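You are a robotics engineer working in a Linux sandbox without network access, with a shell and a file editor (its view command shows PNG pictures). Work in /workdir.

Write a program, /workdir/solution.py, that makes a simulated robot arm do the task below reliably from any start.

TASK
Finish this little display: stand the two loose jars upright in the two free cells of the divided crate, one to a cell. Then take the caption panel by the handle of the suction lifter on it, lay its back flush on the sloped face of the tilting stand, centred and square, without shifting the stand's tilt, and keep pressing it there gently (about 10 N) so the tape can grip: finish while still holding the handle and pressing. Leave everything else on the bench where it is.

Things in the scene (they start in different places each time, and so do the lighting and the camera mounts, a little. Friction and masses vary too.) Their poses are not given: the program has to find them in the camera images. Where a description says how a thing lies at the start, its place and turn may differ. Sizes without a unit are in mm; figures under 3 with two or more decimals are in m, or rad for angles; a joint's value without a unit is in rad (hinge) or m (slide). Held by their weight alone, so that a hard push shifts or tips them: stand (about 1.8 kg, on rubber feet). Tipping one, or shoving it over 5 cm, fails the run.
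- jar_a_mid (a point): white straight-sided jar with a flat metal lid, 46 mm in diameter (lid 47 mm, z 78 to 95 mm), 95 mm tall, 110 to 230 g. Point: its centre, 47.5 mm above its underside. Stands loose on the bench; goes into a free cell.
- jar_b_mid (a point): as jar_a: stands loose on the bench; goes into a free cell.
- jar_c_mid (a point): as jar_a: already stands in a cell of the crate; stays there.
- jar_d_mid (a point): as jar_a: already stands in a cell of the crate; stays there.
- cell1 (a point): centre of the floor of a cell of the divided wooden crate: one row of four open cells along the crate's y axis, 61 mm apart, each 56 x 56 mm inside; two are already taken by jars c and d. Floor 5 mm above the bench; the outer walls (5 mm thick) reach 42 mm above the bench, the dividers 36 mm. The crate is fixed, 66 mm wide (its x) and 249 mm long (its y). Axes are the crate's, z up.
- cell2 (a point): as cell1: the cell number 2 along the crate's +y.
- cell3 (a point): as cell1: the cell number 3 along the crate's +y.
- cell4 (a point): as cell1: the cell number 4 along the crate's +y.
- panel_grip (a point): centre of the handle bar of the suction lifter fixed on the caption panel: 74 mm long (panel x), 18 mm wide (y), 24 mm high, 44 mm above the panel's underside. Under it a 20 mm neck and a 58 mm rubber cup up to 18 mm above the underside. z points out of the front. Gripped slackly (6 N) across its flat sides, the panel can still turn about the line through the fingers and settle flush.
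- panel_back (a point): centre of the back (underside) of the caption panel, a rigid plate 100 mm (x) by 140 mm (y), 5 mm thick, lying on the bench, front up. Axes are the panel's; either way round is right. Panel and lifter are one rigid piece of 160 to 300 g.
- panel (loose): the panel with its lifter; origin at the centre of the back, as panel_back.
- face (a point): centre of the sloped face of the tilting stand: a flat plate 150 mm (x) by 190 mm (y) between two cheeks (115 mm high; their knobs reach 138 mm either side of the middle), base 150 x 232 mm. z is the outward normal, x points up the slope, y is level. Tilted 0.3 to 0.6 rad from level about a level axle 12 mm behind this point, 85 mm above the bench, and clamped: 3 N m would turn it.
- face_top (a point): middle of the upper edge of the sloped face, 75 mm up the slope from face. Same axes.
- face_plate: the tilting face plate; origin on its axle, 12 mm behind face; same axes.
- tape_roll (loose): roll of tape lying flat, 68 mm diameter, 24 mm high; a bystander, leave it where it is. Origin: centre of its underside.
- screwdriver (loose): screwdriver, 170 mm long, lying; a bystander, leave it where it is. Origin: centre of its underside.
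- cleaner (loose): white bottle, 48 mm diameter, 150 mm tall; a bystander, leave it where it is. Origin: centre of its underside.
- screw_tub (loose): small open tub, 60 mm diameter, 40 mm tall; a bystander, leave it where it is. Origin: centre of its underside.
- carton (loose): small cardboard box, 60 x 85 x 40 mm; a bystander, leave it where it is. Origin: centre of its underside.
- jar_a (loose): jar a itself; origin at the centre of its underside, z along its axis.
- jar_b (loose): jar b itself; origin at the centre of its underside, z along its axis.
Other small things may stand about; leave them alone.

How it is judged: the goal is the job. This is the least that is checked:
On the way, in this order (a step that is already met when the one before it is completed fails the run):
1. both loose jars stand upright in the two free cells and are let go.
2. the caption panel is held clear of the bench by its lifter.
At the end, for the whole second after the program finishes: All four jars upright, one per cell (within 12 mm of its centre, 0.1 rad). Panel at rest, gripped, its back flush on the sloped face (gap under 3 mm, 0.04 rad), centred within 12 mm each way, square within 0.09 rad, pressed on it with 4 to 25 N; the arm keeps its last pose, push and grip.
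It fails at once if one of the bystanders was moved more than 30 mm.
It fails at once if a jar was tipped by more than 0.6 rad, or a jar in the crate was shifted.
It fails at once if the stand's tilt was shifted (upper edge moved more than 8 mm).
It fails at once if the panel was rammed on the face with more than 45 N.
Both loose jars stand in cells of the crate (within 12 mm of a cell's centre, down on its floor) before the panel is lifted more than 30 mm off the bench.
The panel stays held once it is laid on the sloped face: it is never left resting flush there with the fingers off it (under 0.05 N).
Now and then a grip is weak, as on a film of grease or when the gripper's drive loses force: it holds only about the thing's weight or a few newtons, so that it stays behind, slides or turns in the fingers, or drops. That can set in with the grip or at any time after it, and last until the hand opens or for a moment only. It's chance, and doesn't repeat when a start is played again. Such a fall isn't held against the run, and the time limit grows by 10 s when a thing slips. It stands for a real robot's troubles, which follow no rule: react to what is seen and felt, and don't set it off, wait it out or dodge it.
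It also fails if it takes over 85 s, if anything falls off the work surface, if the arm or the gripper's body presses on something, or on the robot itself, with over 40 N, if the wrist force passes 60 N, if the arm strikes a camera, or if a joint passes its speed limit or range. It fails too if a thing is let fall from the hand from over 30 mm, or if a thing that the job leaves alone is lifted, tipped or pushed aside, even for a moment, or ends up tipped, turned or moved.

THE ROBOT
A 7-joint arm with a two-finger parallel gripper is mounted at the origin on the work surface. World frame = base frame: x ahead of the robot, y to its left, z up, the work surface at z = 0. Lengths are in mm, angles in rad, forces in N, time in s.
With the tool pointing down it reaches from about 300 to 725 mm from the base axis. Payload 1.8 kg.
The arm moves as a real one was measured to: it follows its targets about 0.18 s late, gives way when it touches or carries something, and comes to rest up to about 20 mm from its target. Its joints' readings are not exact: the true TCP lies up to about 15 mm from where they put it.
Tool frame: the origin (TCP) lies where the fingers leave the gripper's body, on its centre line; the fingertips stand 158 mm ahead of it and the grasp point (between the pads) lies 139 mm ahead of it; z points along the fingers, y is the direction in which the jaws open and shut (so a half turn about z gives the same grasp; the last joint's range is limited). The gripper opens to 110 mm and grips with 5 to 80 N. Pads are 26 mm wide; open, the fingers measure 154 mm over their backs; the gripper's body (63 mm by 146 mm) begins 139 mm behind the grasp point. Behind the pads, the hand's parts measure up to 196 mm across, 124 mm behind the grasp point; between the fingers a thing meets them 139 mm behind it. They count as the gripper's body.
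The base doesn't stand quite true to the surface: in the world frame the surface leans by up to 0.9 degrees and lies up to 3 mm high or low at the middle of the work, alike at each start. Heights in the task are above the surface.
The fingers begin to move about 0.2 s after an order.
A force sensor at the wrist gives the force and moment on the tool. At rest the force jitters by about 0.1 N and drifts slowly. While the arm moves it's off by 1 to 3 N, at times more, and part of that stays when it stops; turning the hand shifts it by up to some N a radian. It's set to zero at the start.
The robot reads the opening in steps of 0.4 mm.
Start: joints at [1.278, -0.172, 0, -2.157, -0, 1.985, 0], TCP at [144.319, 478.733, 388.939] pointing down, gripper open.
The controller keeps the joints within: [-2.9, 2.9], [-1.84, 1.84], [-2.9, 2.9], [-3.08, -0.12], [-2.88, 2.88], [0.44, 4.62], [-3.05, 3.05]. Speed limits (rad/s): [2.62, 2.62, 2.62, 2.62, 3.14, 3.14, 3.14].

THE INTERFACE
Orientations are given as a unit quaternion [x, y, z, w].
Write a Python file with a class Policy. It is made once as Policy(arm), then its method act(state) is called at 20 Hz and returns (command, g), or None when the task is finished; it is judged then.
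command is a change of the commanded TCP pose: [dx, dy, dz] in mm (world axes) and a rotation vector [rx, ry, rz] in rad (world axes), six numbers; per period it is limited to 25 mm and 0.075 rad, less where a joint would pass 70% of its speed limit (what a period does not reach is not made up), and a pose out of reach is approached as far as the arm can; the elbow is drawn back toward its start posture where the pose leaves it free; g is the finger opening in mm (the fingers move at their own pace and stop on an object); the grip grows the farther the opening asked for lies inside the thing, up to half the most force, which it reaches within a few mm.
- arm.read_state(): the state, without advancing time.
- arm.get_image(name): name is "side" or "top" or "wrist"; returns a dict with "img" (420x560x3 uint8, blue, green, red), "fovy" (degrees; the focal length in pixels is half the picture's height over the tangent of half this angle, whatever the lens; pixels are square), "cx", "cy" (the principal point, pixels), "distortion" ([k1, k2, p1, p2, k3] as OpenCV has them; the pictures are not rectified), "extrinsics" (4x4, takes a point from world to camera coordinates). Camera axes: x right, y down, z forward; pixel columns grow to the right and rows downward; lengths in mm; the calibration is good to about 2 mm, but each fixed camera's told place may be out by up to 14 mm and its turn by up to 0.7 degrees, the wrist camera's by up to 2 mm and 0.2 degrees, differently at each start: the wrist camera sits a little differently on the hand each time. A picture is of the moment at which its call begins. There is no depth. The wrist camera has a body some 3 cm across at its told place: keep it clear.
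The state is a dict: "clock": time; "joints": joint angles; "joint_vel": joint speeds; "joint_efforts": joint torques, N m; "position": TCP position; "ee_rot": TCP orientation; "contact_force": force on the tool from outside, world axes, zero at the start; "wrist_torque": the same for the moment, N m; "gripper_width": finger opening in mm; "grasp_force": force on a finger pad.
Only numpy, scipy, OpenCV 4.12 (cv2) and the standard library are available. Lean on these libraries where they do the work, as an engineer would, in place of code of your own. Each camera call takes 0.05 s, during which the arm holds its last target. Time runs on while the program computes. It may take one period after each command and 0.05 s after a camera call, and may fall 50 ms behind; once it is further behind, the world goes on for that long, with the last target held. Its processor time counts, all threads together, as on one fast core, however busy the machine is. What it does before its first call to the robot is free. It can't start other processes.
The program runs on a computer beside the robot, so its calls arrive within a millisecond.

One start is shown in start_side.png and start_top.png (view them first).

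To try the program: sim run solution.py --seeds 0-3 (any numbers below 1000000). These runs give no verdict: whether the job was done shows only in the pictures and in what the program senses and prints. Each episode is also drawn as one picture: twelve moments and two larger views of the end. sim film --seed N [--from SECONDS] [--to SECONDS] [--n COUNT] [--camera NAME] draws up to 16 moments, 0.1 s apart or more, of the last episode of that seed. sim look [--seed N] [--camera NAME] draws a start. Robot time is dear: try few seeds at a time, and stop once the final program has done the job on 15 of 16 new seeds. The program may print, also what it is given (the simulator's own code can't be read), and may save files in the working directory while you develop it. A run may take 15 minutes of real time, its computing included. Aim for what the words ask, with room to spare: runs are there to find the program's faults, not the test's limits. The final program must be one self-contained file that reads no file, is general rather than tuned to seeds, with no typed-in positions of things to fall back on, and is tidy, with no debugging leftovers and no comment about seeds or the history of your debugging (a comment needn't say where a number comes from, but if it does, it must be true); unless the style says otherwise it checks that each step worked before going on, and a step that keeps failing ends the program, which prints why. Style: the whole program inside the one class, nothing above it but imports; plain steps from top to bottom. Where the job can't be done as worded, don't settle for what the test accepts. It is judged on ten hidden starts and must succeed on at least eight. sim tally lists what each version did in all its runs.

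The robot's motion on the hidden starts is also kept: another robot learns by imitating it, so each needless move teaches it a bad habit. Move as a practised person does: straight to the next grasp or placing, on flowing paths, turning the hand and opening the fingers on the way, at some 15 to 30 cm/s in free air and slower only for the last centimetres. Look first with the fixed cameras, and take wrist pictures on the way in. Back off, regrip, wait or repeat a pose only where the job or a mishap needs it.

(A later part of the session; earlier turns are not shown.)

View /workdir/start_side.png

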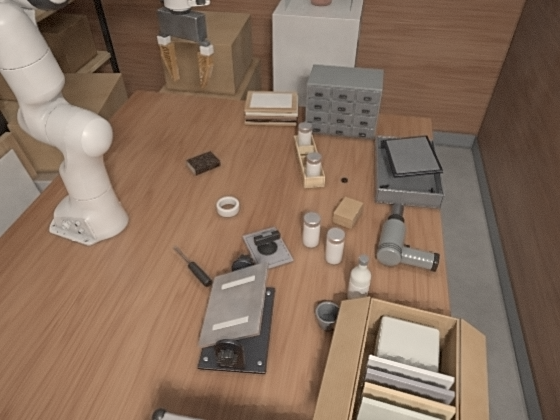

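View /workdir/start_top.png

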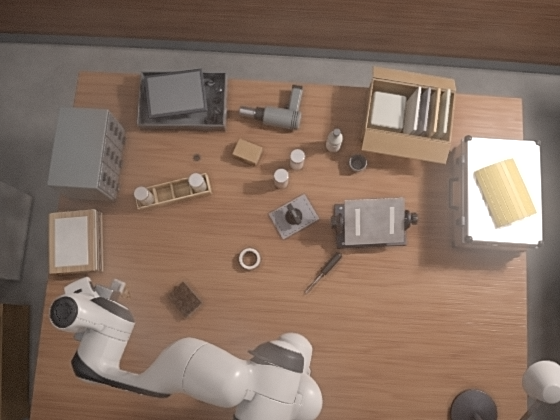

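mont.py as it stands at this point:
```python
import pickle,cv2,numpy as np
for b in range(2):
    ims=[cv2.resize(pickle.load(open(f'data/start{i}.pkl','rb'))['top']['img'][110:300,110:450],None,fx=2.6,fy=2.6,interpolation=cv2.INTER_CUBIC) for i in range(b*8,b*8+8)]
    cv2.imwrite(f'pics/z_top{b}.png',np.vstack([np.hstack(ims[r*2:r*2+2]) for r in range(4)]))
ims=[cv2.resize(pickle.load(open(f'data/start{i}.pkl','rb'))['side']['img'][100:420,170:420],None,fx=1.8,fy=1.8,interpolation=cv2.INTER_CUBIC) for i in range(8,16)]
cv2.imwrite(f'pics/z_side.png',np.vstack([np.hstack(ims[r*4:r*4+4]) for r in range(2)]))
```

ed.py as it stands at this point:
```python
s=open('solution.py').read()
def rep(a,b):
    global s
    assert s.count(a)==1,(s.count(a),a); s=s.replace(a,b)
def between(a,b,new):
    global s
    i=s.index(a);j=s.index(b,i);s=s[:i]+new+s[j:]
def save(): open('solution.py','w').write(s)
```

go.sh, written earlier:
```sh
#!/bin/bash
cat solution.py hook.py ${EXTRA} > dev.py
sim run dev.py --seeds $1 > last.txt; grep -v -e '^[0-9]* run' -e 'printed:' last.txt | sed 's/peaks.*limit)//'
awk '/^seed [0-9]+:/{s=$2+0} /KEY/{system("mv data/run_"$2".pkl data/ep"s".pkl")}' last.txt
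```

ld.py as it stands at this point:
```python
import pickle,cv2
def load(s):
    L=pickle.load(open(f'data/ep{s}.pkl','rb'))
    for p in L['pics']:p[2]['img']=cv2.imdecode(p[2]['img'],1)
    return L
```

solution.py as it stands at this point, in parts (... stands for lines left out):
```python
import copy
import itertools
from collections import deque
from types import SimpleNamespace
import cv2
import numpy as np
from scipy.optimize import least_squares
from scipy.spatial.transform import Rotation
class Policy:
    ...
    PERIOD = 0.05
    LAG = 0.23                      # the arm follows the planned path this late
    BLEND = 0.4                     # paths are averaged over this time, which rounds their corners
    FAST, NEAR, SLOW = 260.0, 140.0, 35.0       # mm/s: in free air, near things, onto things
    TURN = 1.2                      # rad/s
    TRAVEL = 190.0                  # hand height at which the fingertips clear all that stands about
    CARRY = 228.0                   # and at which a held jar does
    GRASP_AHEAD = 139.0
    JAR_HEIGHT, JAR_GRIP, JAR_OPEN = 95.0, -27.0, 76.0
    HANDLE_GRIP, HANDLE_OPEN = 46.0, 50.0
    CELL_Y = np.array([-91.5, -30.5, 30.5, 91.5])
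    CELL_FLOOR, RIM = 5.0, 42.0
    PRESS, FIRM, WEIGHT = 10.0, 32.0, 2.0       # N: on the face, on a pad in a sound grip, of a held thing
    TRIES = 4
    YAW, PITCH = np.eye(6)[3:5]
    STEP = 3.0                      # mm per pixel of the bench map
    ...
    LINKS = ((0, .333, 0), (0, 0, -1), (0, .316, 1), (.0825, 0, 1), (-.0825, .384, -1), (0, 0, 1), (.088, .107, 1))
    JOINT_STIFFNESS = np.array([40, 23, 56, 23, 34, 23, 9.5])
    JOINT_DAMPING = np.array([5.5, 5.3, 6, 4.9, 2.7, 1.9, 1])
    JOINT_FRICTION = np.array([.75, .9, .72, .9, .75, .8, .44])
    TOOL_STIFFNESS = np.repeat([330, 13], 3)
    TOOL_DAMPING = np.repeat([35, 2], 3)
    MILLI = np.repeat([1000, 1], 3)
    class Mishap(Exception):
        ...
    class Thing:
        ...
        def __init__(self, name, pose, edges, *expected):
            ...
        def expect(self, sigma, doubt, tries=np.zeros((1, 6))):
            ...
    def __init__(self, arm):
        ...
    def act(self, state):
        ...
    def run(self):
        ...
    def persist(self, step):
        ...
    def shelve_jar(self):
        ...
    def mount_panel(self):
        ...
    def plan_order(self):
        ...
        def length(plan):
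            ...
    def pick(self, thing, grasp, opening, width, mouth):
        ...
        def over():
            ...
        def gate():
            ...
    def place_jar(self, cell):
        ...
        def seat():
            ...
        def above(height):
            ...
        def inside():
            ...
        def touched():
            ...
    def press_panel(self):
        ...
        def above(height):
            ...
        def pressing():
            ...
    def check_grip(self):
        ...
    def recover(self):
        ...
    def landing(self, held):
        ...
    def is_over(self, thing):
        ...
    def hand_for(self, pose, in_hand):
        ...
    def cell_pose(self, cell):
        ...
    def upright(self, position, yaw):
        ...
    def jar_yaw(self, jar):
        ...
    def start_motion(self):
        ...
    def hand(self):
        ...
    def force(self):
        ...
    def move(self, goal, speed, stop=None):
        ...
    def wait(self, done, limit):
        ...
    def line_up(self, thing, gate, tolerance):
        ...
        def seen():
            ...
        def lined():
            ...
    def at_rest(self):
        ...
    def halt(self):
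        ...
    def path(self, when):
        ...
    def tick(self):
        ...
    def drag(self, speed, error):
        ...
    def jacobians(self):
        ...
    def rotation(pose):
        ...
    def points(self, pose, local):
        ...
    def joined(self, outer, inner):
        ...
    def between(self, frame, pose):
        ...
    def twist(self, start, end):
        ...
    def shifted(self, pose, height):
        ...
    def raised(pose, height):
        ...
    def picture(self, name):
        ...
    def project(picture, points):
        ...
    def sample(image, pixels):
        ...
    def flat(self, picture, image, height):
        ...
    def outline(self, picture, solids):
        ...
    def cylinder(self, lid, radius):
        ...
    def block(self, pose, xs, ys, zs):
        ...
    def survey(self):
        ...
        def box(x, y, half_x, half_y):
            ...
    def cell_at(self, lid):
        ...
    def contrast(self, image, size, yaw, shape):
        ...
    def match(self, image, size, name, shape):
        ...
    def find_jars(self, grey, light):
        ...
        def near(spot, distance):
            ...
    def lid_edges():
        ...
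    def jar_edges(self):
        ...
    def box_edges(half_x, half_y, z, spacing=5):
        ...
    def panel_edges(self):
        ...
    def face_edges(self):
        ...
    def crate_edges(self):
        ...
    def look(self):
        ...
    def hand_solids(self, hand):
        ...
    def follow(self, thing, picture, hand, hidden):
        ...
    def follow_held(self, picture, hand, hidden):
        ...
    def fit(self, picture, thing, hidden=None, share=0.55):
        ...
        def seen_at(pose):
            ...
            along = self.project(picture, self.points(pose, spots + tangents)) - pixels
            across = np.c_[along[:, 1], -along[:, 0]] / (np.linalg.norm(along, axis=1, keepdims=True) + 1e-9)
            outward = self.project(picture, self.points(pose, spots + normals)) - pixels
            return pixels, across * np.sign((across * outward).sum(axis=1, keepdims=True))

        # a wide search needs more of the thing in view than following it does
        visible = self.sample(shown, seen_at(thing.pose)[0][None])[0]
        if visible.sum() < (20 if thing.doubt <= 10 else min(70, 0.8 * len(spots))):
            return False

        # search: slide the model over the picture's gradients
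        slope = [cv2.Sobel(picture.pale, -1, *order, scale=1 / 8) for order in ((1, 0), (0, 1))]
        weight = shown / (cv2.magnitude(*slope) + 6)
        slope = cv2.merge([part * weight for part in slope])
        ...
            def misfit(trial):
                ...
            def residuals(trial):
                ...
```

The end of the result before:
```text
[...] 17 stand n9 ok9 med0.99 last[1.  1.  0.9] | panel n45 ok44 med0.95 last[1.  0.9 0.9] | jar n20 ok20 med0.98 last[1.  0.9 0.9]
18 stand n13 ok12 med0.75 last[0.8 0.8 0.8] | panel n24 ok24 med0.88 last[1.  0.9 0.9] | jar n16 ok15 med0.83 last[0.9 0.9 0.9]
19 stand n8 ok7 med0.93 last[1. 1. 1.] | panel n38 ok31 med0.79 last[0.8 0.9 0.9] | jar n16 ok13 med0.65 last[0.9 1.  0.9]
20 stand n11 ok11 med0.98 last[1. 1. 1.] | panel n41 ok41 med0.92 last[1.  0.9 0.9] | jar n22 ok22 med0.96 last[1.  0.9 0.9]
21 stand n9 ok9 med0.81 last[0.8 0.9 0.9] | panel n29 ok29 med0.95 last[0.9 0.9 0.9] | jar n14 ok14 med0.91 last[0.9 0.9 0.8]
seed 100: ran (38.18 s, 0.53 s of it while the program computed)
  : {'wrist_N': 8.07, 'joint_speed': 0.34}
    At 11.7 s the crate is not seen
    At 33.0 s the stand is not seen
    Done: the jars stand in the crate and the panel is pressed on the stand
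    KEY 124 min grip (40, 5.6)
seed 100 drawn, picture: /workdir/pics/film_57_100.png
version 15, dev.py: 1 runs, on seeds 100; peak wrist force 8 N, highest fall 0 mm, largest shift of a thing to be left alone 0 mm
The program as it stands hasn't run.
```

```bash
cd /workdir && sim run solution.py --seeds 100 | grep -v printed: | sed 's/peaks.*limit)//'; sim run solution.py --seeds 200-207 | grep -v printed: | sed 's/peaks.*limit)//'; sim tally | tail -1
```

```text
seed 100: ran (35.03 s, 0.38 s of it while the program computed)
  : {'wrist_N': 10.39, 'joint_speed': 0.34}
    At 19.8 s the crate is not seen
    Done: the jars stand in the crate and the panel is pressed on the stand
seed 100 drawn, picture: /workdir/pics/film_58_100.png
1 run
seed 200: ran (28.01 s, 0.41 s of it while the program computed)
  : {'wrist_N': 9.54, 'joint_speed': 0.26}
    Done: the jars stand in the crate and the panel is pressed on the stand
seed 201: ran (29.71 s, 0.36 s of it while the program computed)
  : {'wrist_N': 11.51, 'joint_speed': 0.53}
    Done: the jars stand in the crate and the panel is pressed on the stand
seed 202: ran (29.06 s, 0.41 s of it while the program computed)
  : {'wrist_N': 10.81, 'joint_speed': 0.61}
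    Done: the jars stand in the crate and the panel is pressed on the stand
seed 203: ran (26.98 s, 0.43 s of it while the program computed)
  : {'wrist_N': 10.67, 'joint_speed': 0.45}
    Done: the jars stand in the crate and the panel is pressed on the stand
seed 204: ran (32.67 s, 0.37 s of it while the program computed)
  : {'wrist_N': 13.41, 'joint_speed': 0.27}
    At 15.2 s the grip on the jar went weak
    Done: the jars stand in the crate and the panel is pressed on the stand
seed 205: ran (26.82 s, 0.38 s of it while the program computed)
  : {'wrist_N': 10.27, 'joint_speed': 0.33}
    Done: the jars stand in the crate and the panel is pressed on the stand
seed 206: ran (29.01 s, 0.36 s of it while the program computed)
  : {'wrist_N': 9.4, 'joint_speed': 0.31}
    Done: the jars stand in the crate and the panel is pressed on the stand
seed 207: ran (25.6 s, 0.45 s of it while the program computed)
  : {'wrist_N': 10.22, 'joint_speed': 0.44}
    Done: the jars stand in the crate and the panel is pressed on the stand
seed 200 drawn, picture: /workdir/pics/film_66_200.png
seed 201 drawn, picture: /workdir/pics/film_66_201.png
seed 202 drawn, picture: /workdir/pics/film_66_202.png
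seed 203 drawn, picture: /workdir/pics/film_66_203.png
seed 204 drawn, picture: /workdir/pics/film_66_204.png
seed 205 drawn, picture: /workdir/pics/film_66_205.png
seed 206 drawn, picture: /workdir/pics/film_66_206.png
seed 207 drawn, picture: /workdir/pics/film_66_207.png
8 run
version 16, solution.py as it stands: 9 runs, on seeds 100,200-207; peak wrist force 13 N, highest fall 0 mm, largest shift of a thing to be left alone 0 mm
```

```bash
cd /workdir && ./go.sh 100; python3 show.py 100 n | grep crate; python3 show.py 100 p 14.5 19.5
```

View /workdir/pics/a.png

```text
seed 100: ran (29.95 s, 0.5 s of it while the program computed)
  : {'wrist_N': 11.71, 'joint_speed': 0.34}
    Done: the jars stand in the crate and the panel is pressed on the stand
    KEY 124 min grip (40, 5.5)
seed 100 drawn, picture: /workdir/pics/film_67_100.png
0.00 crate    ok  513.1  250.9   -0.0 -305.4   -0.0   -0.0 167/216 d6
7.66 crate    ok  536.4  268.6   -3.1 -319.0   -0.3   -6.6 62/132 d22
7.96 crate    ok  535.5  270.7   -4.4 -318.5   -0.4   -8.4 65/113 d8
8.26 crate    ok  536.3  270.2   -2.7 -318.2   -0.6   -9.1 47/71 d8
8.56 crate    ok  536.2  268.2   -2.3 -318.0   -0.7   -6.3 44/44 d6
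8.86 crate    ok  535.8  268.5   -2.5 -316.8   -0.8   -6.7 43/45 d6
9.16 crate    ok  535.1  269.1   -2.7 -316.1   -0.8   -6.5 41/47 d6
9.46 crate    ok  534.5  270.0   -2.3 -315.6   -1.0   -7.5 42/50 d6
9.76 crate    ok  533.9  270.4   -2.4 -315.1   -1.2   -7.3 43/52 d6
10.06 crate    ok  533.5  270.4   -2.7 -314.7   -1.3   -7.2 42/50 d6
11.06 crate    ok  533.2  270.4   -2.4 -313.7   -1.6   -9.1 65/74 d6
11.36 crate    ok  534.0  269.3   -0.8 -313.5   -1.9   -8.8 84/92 d6
11.66 crate    ok  536.1  266.7    0.1 -313.6   -1.8   -8.7 96/113 d8
11.96 crate    NO  536.1  266.7    0.1 -313.6   -1.8   -8.7 39/112 d8
12.26 crate    NO  536.1  266.7    0.1 -313.6   -1.8   -8.7 39/105 d10
12.56 crate    NO  536.1  266.7    0.1 -313.6   -1.8   -8.7 36/91 d14
15.91 crate    NO  536.1  266.7    0.1 -313.6   -1.8   -8.7 30/86 d14
16.21 crate    ok  535.2  268.2   -2.9 -314.0   -2.5   -9.6 37/87 d12
16.51 crate    NO  535.2  268.2   -2.9 -314.0   -2.5   -9.6 33/83 d8
16.81 crate    ok  536.2  267.5   -2.4 -314.3   -2.6   -9.4 64/65 d10
17.11 crate    ok  536.0  267.8   -3.0 -313.9   -2.5   -9.3 61/65 d6
17.41 crate    ok  535.0  268.7   -3.5 -313.2   -2.7   -8.6 54/61 d6
17.71 crate    ok  534.3  269.4   -3.7 -312.7   -2.8   -7.8 54/60 d6
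18.01 crate    ok  533.7  270.1   -3.7 -312.3   -3.3   -7.4 48/54 d6
18.31 crate    ok  533.4  270.3   -3.7 -311.6   -3.4   -7.5 45/53 d6
```

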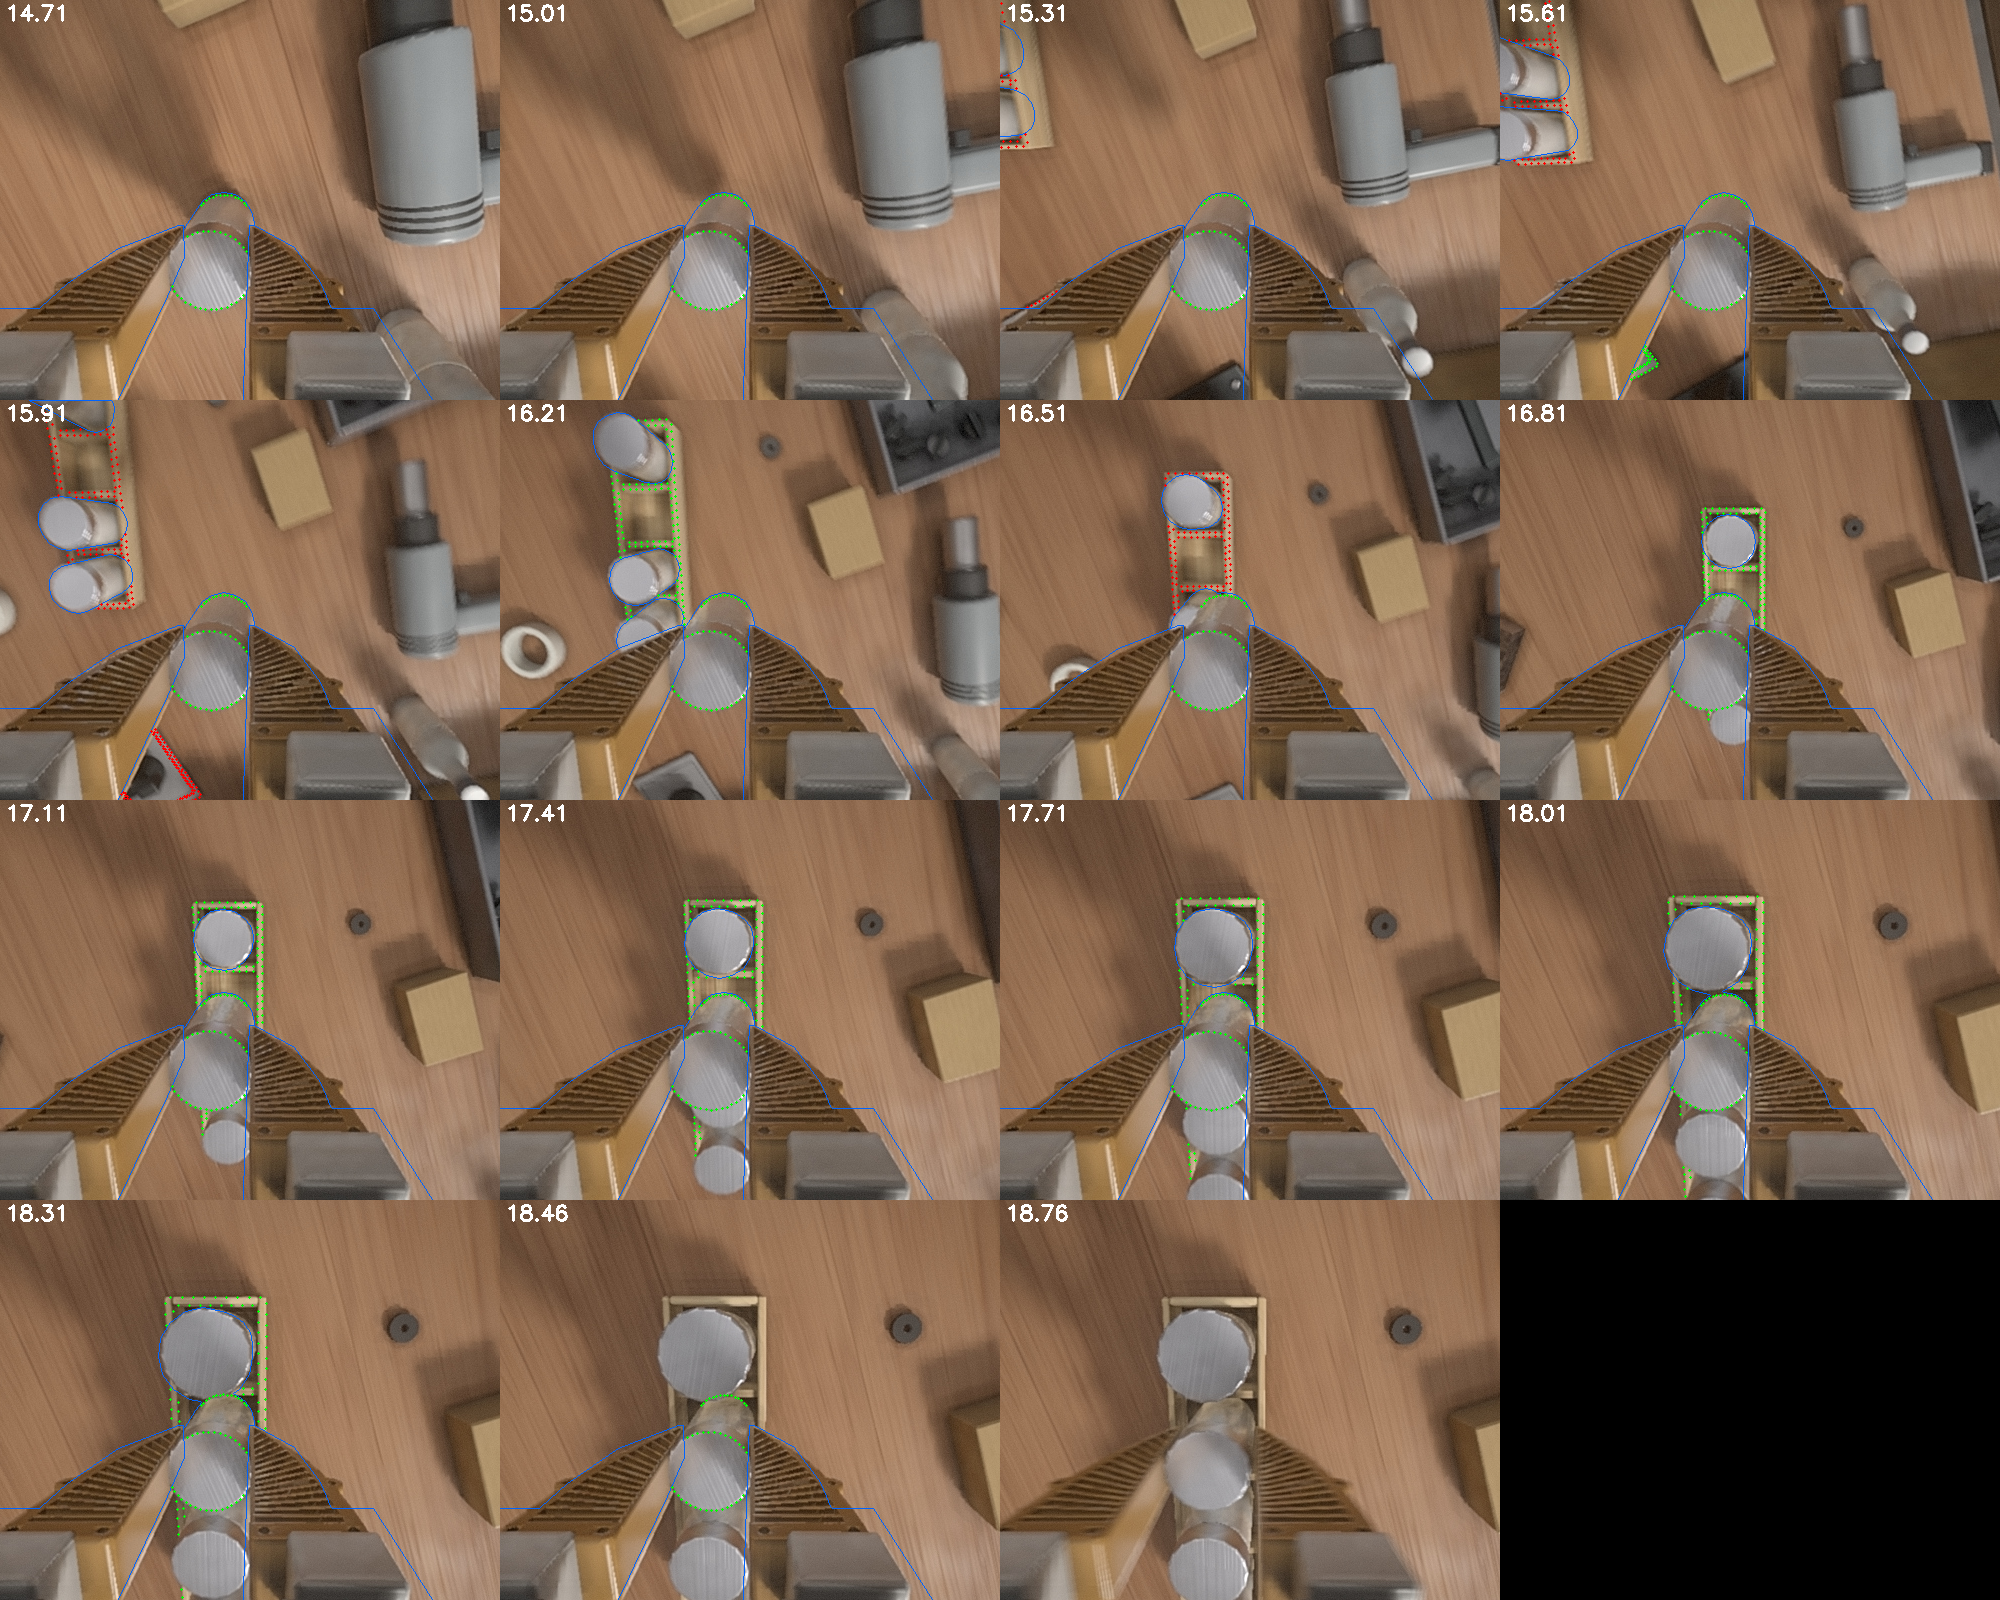

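```bash
cd /workdir && cat > mont.py <<'EOF'
import cv2,sys,numpy as np
T=[]
for f in sys.argv[1:]:
    im=cv2.imread(f); a=im[675:,:600][100:400,40:500]; b=cv2.resize(im[675:,600:][70:370,100:520],(420,300))
    t=np.hstack([a,b]); cv2.putText(t,f.split('_')[-1][:-4],(5,25),0,.8,(0,255,255),2); T.append(t)
cv2.imwrite('pics/a.png',np.vstack([np.hstack(T[i:i+2]) for i in range(0,len(T),2)]))
EOF
python3 mont.py pics/film_66_20?.png
```

View /workdir/pics/a.png

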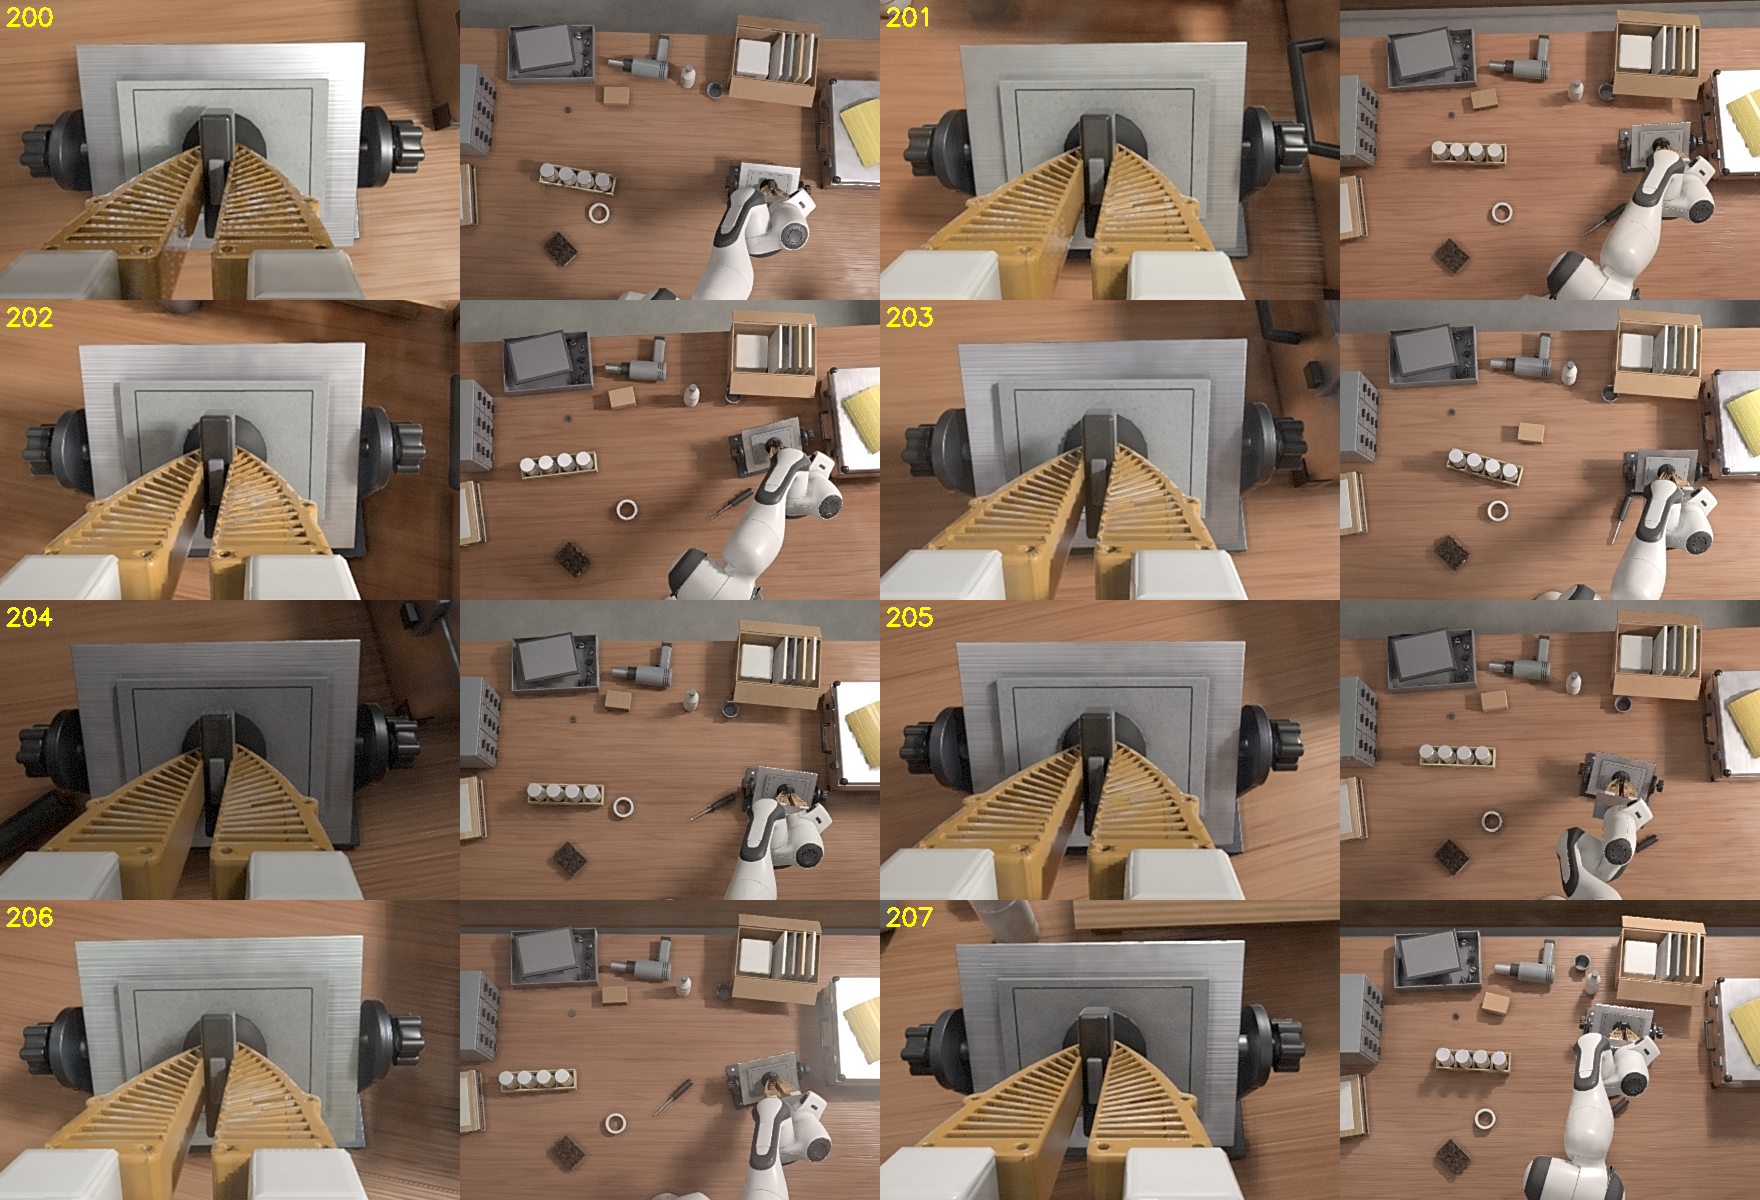

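```bash
cd /workdir && python3 - <<'EOF'
from ed import *
rep("min(70, 0.8 * len(spots))","min(3 * thing.doubt, 70, 0.8 * len(spots))")
save()
import pickle,numpy as np
m=np.zeros(5)
for s in list(range(7,22))+[100]:
    for p in pickle.load(open(f'data/ep{s}.pkl','rb'))['pics'][:4]: m=np.maximum(m,np.abs(p[2]['distortion']))
print('max |distortion|',m)
EOF
awk 'length>120{print FNR}' solution.py; grep -n "print(" solution.py; sim run solution.py --seeds 300-307 | grep -v printed: | sed 's/peaks.*limit)//'; sim tally | tail -1
```

```text
max |distortion| [0.08238025 0.         0.         0.         0.        ]
76:            print("Stopped:", why)
87:        print("Done: the jars stand in the crate and the panel is pressed on the stand")
95:                print(f"At {self.state['clock']:.1f} s {why}")
194:            print(f"At {self.state['clock']:.1f} s the jar landed on the crate's rim")
238:            print(f"At {self.state['clock']:.1f} s the panel does not lie right on the face")
393:            print(f"At {self.state['clock']:.1f} s the {thing.name} is not seen")
seed 300: ran (28.5 s, 0.45 s of it while the program computed)
  : {'wrist_N': 11.15, 'joint_speed': 0.29}
    Done: the jars stand in the crate and the panel is pressed on the stand
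seed 301: ran (28.78 s, 0.38 s of it while the program computed)
  : {'wrist_N': 6.96, 'joint_speed': 0.37}
    Done: the jars stand in the crate and the panel is pressed on the stand
seed 302: ran (29.78 s, 0.43 s of it while the program computed)
  : {'wrist_N': 7.43, 'joint_speed': 0.37}
    Done: the jars stand in the crate and the panel is pressed on the stand
seed 303: ran (27.99 s, 0.39 s of it while the program computed)
  : {'wrist_N': 9.11, 'joint_speed': 0.35}
    Done: the jars stand in the crate and the panel is pressed on the stand
seed 304: ran (28.95 s, 0.35 s of it while the program computed)
  : {'wrist_N': 9.18, 'joint_speed': 0.31}
    Done: the jars stand in the crate and the panel is pressed on the stand
seed 305: ran (28.61 s, 0.41 s of it while the program computed)
  : {'wrist_N': 14.78, 'joint_speed': 0.33}
    At 4.9 s the grip on the jar went weak
    Done: the jars stand in the crate and the panel is pressed on the stand
seed 306: ran (28.07 s, 0.42 s of it while the program computed)
  : {'wrist_N': 8.15, 'joint_speed': 0.36}
    Done: the jars stand in the crate and the panel is pressed on the stand
seed 307: ran (27.73 s, 0.38 s of it while the program computed)
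  : {'wrist_N': 9.89, 'joint_speed': 0.45}
    Done: the jars stand in the crate and the panel is pressed on the stand
seed 300 drawn, picture: /workdir/pics/film_75_300.png
seed 301 drawn, picture: /workdir/pics/film_75_301.png
seed 302 drawn, picture: /workdir/pics/film_75_302.png
seed 303 drawn, picture: /workdir/pics/film_75_303.png
seed 304 drawn, picture: /workdir/pics/film_75_304.png
seed 305 drawn, picture: /workdir/pics/film_75_305.png
seed 306 drawn, picture: /workdir/pics/film_75_306.png
seed 307 drawn, picture: /workdir/pics/film_75_307.png
8 run
version 18, solution.py as it stands: 8 runs, on seeds 300-307; peak wrist force 15 N, highest fall 0 mm, largest shift of a thing to be left alone 0 mm
```

```bash
cd /workdir && sim run solution.py --seeds 308-315 | grep -v printed: | sed 's/peaks.*limit)//'; sim tally | tail -1; python3 mont.py pics/film_75_30?.png; mv pics/a.png pics/m1.png; python3 mont.py $(for s in $(seq 308 315); do ls -t pics/film_*_$s.png | head -1; done); mv pics/a.png pics/m2.png
```

View /workdir/pics/m1.png

View /workdir/pics/m2.png

```text
seed 308: ran (29.19 s, 0.44 s of it while the program computed)
  : {'wrist_N': 11.41, 'joint_speed': 0.37}
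    Done: the jars stand in the crate and the panel is pressed on the stand
seed 309: ran (27.99 s, 0.44 s of it while the program computed)
  : {'wrist_N': 9.59, 'joint_speed': 0.33}
    Done: the jars stand in the crate and the panel is pressed on the stand
seed 310: ran (26.77 s, 0.38 s of it while the program computed)
  : {'wrist_N': 9.42, 'joint_speed': 0.29}
    Done: the jars stand in the crate and the panel is pressed on the stand
seed 311: ran (27.45 s, 0.45 s of it while the program computed)
  : {'wrist_N': 8.8, 'joint_speed': 0.36}
    Done: the jars stand in the crate and the panel is pressed on the stand
seed 312: ran (28.27 s, 0.42 s of it while the program computed)
  : {'wrist_N': 10.08, 'joint_speed': 0.35}
    Done: the jars stand in the crate and the panel is pressed on the stand
seed 313: ran (28.73 s, 0.33 s of it while the program computed)
  : {'wrist_N': 11.86, 'joint_speed': 0.56}
    Done: the jars stand in the crate and the panel is pressed on the stand
seed 314: ran (29.25 s, 0.45 s of it while the program computed)
  : {'wrist_N': 8.22, 'joint_speed': 0.32}
    Done: the jars stand in the crate and the panel is pressed on the stand
seed 315: ran (35.62 s, 0.42 s of it while the program computed)
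  : {'wrist_N': 20.47, 'joint_speed': 0.37}
    At 20.7 s the grip on the panel is weak or empty
    At 26.9 s the panel does not lie right on the face
    At 29.0 s the panel does not lie right on the face
    At 31.3 s the panel does not lie right on the face
    At 33.5 s the panel does not lie right on the face
    Stopped: the panel does not seat on the face
seed 308 drawn, picture: /workdir/pics/film_83_308.png
seed 309 drawn, picture: /workdir/pics/film_83_309.png
seed 310 drawn, picture: /workdir/pics/film_83_310.png
seed 311 drawn, picture: /workdir/pics/film_83_311.png
seed 312 drawn, picture: /workdir/pics/film_83_312.png
seed 313 drawn, picture: /workdir/pics/film_83_313.png
seed 314 drawn, picture: /workdir/pics/film_83_314.png
seed 315 drawn, picture: /workdir/pics/film_83_315.png
8 run
version 18, solution.py as it stands: 16 runs, on seeds 300-315; peak wrist force 20 N, highest fall 0 mm, largest shift of a thing to be left alone 0 mm
```

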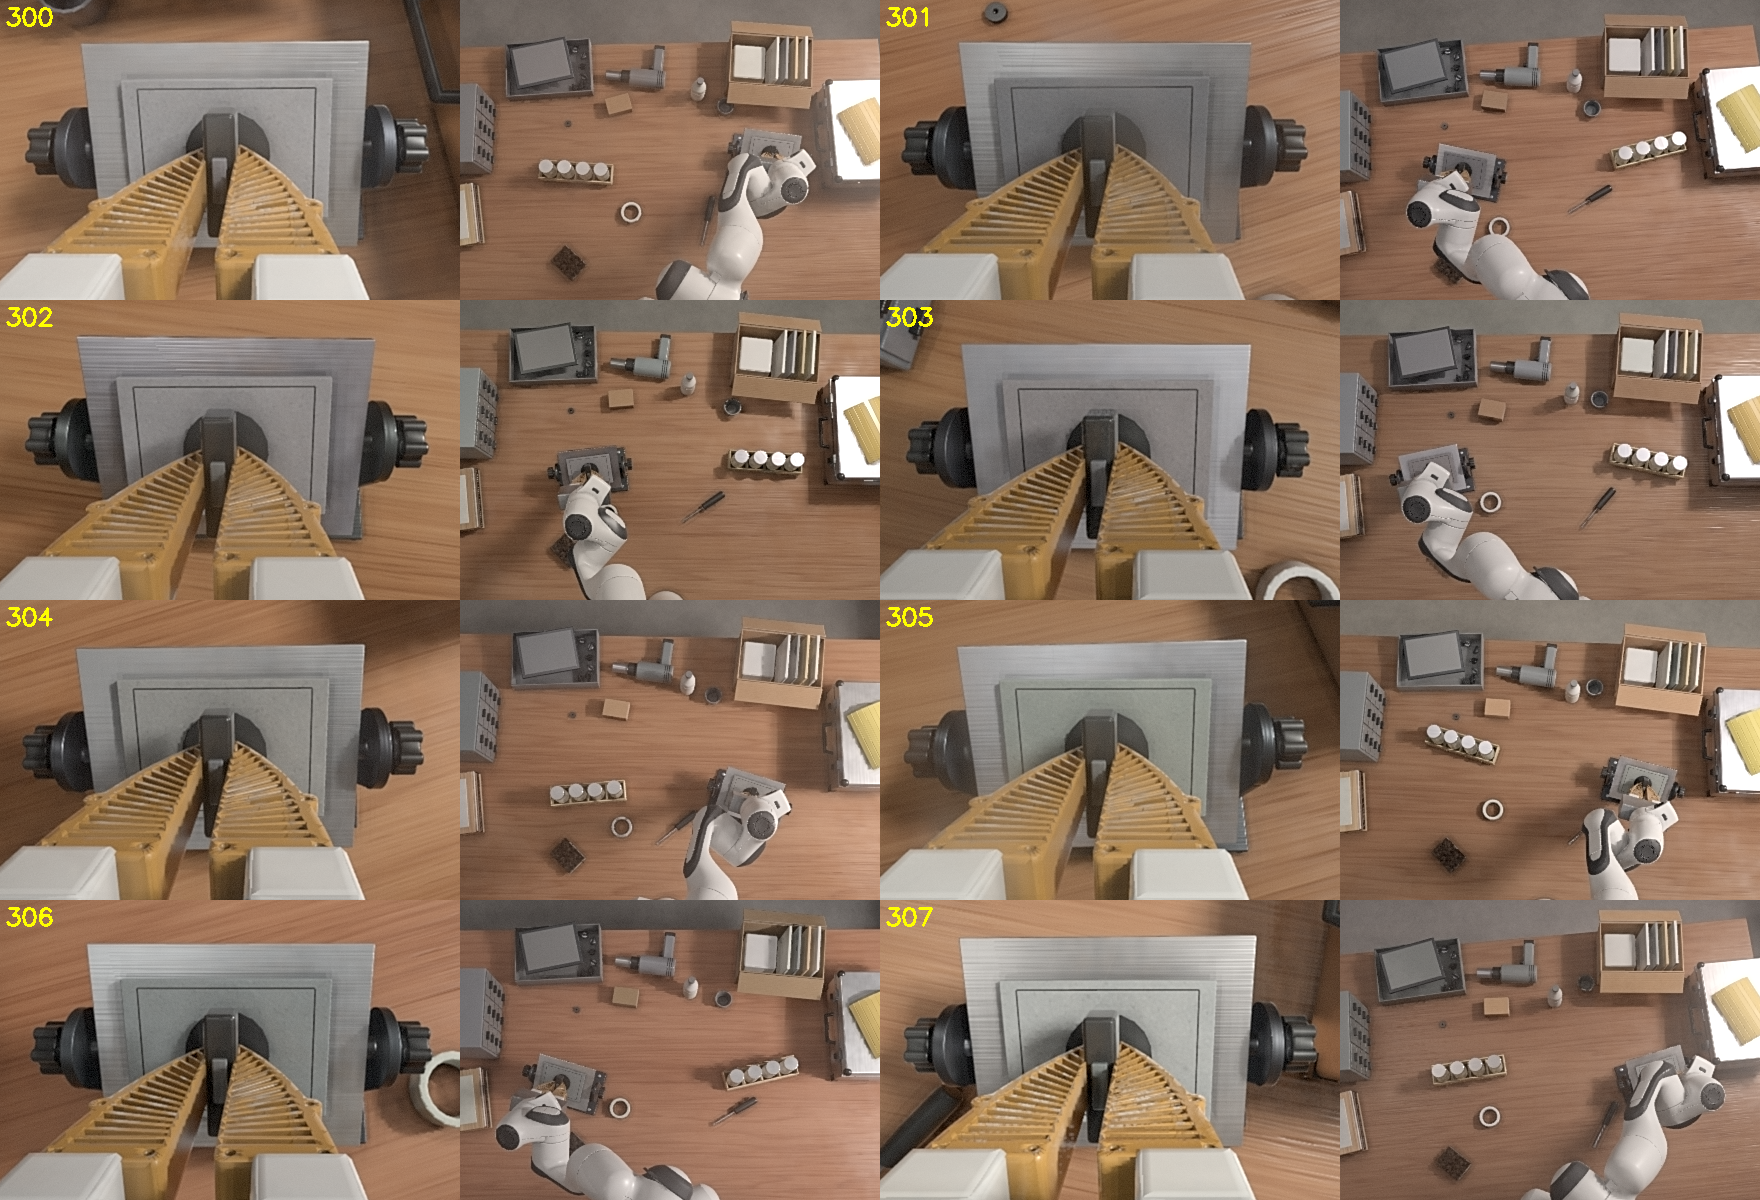

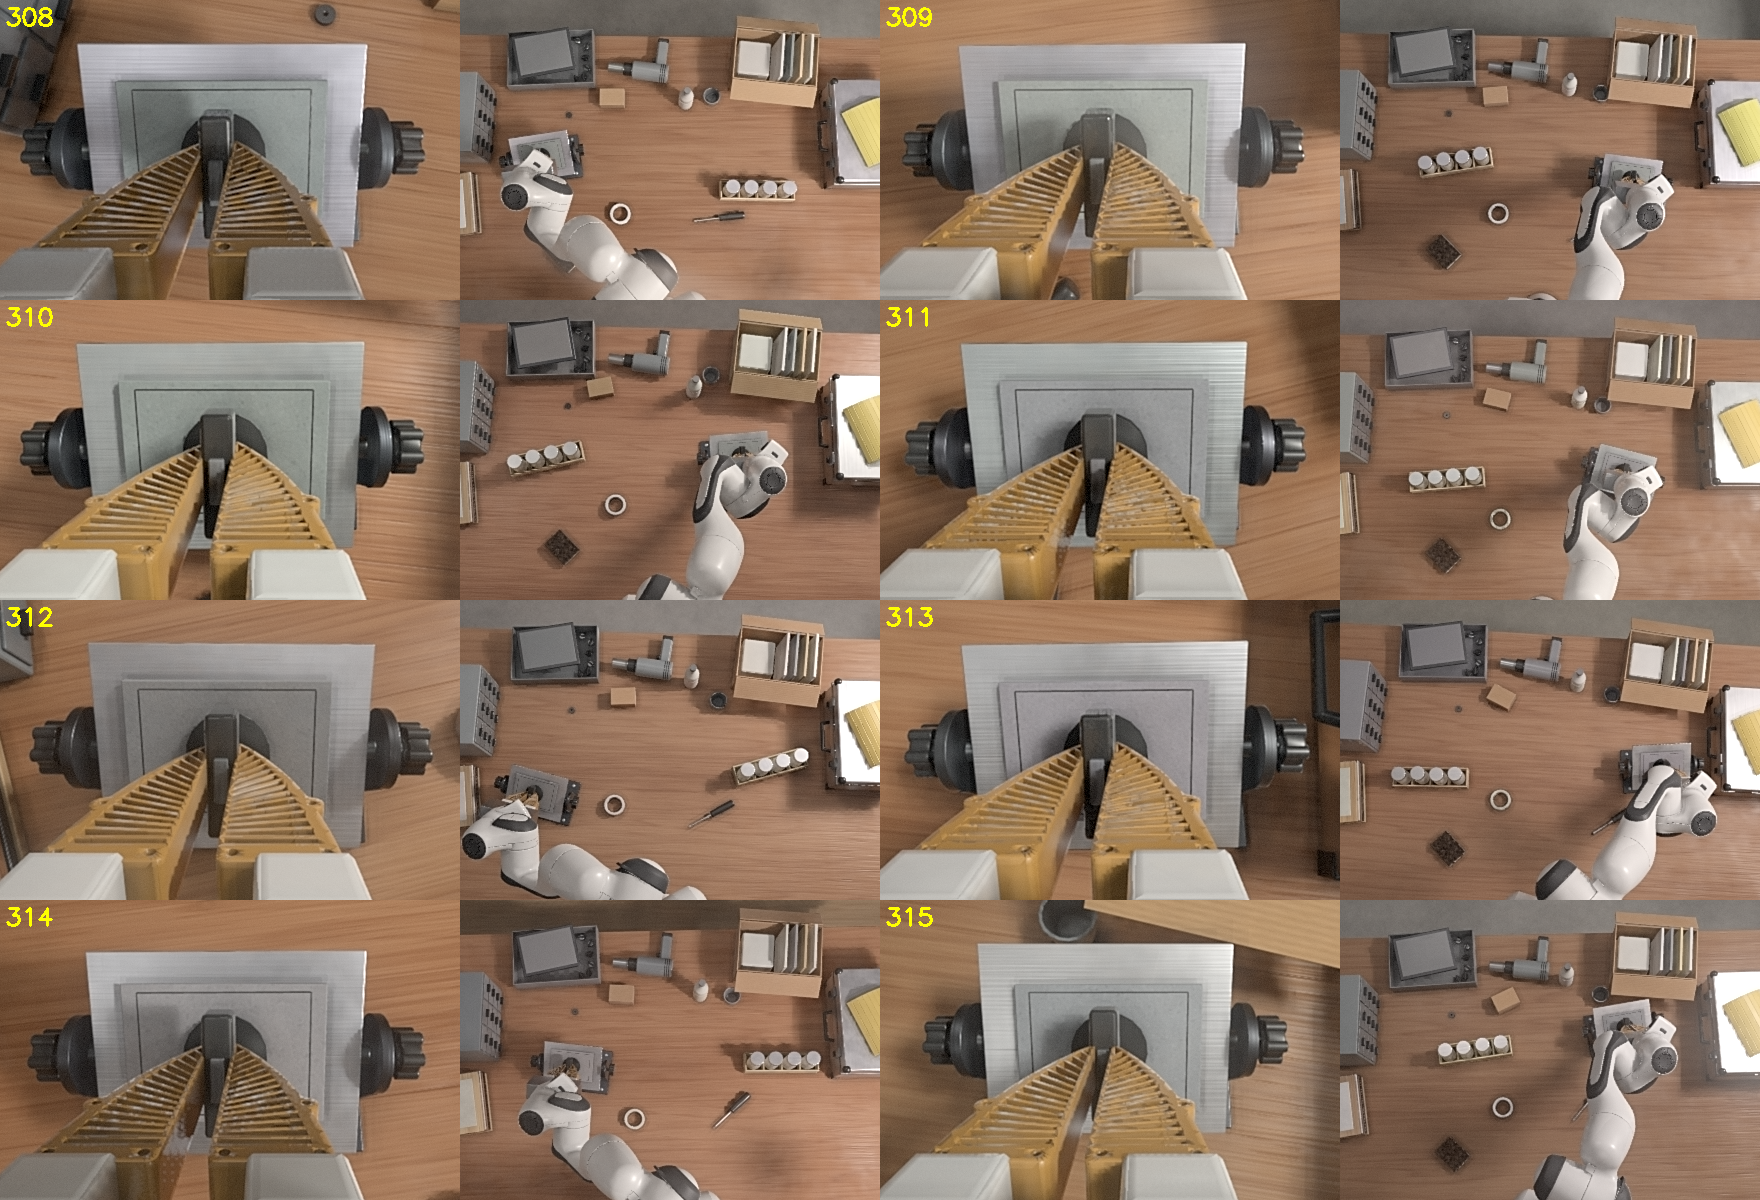

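```bash
cd /workdir && sim film --seed 315 --from 19.5 --to 27 --n 16 --camera wrist; sim film --seed 315 --from 24 --to 35 --n 12 --camera side
```

```text
picture: /workdir/pics/part_4_315.png
picture: /workdir/pics/part_5_315.png
```

View /workdir/pics/part_4_315.png

View /workdir/pics/part_5_315.png

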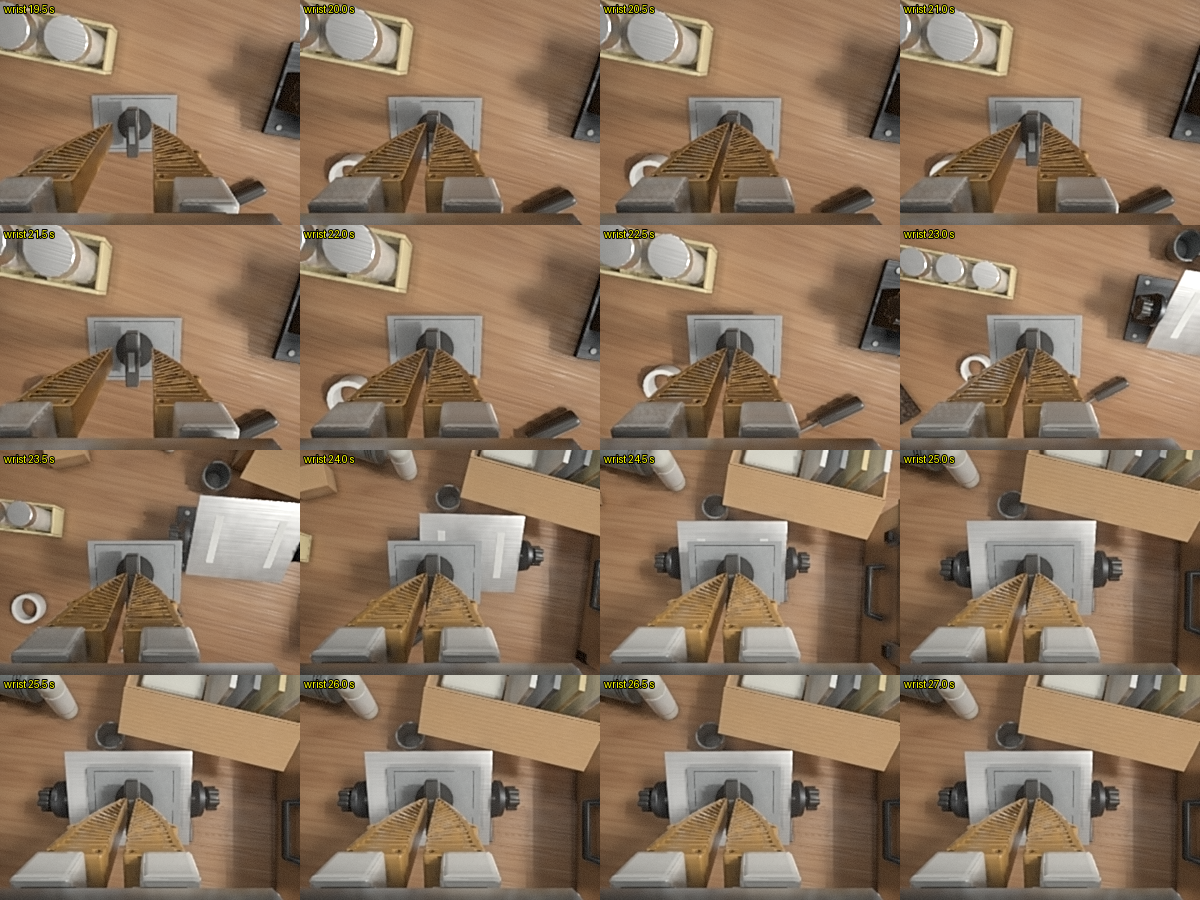

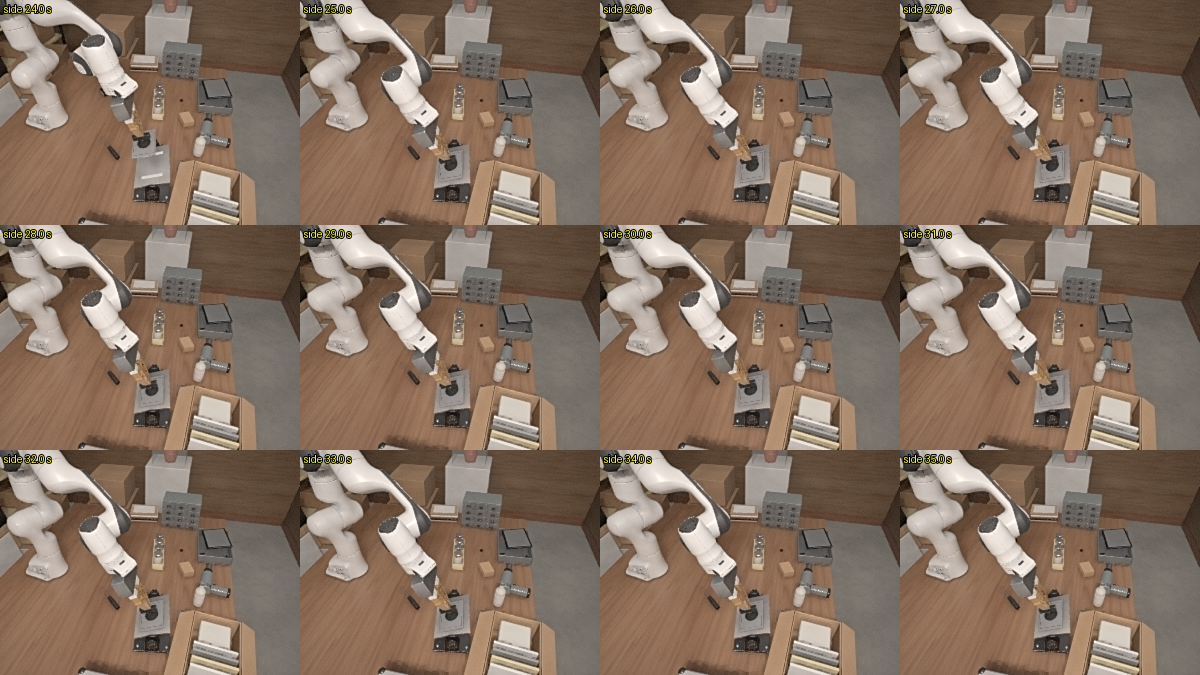

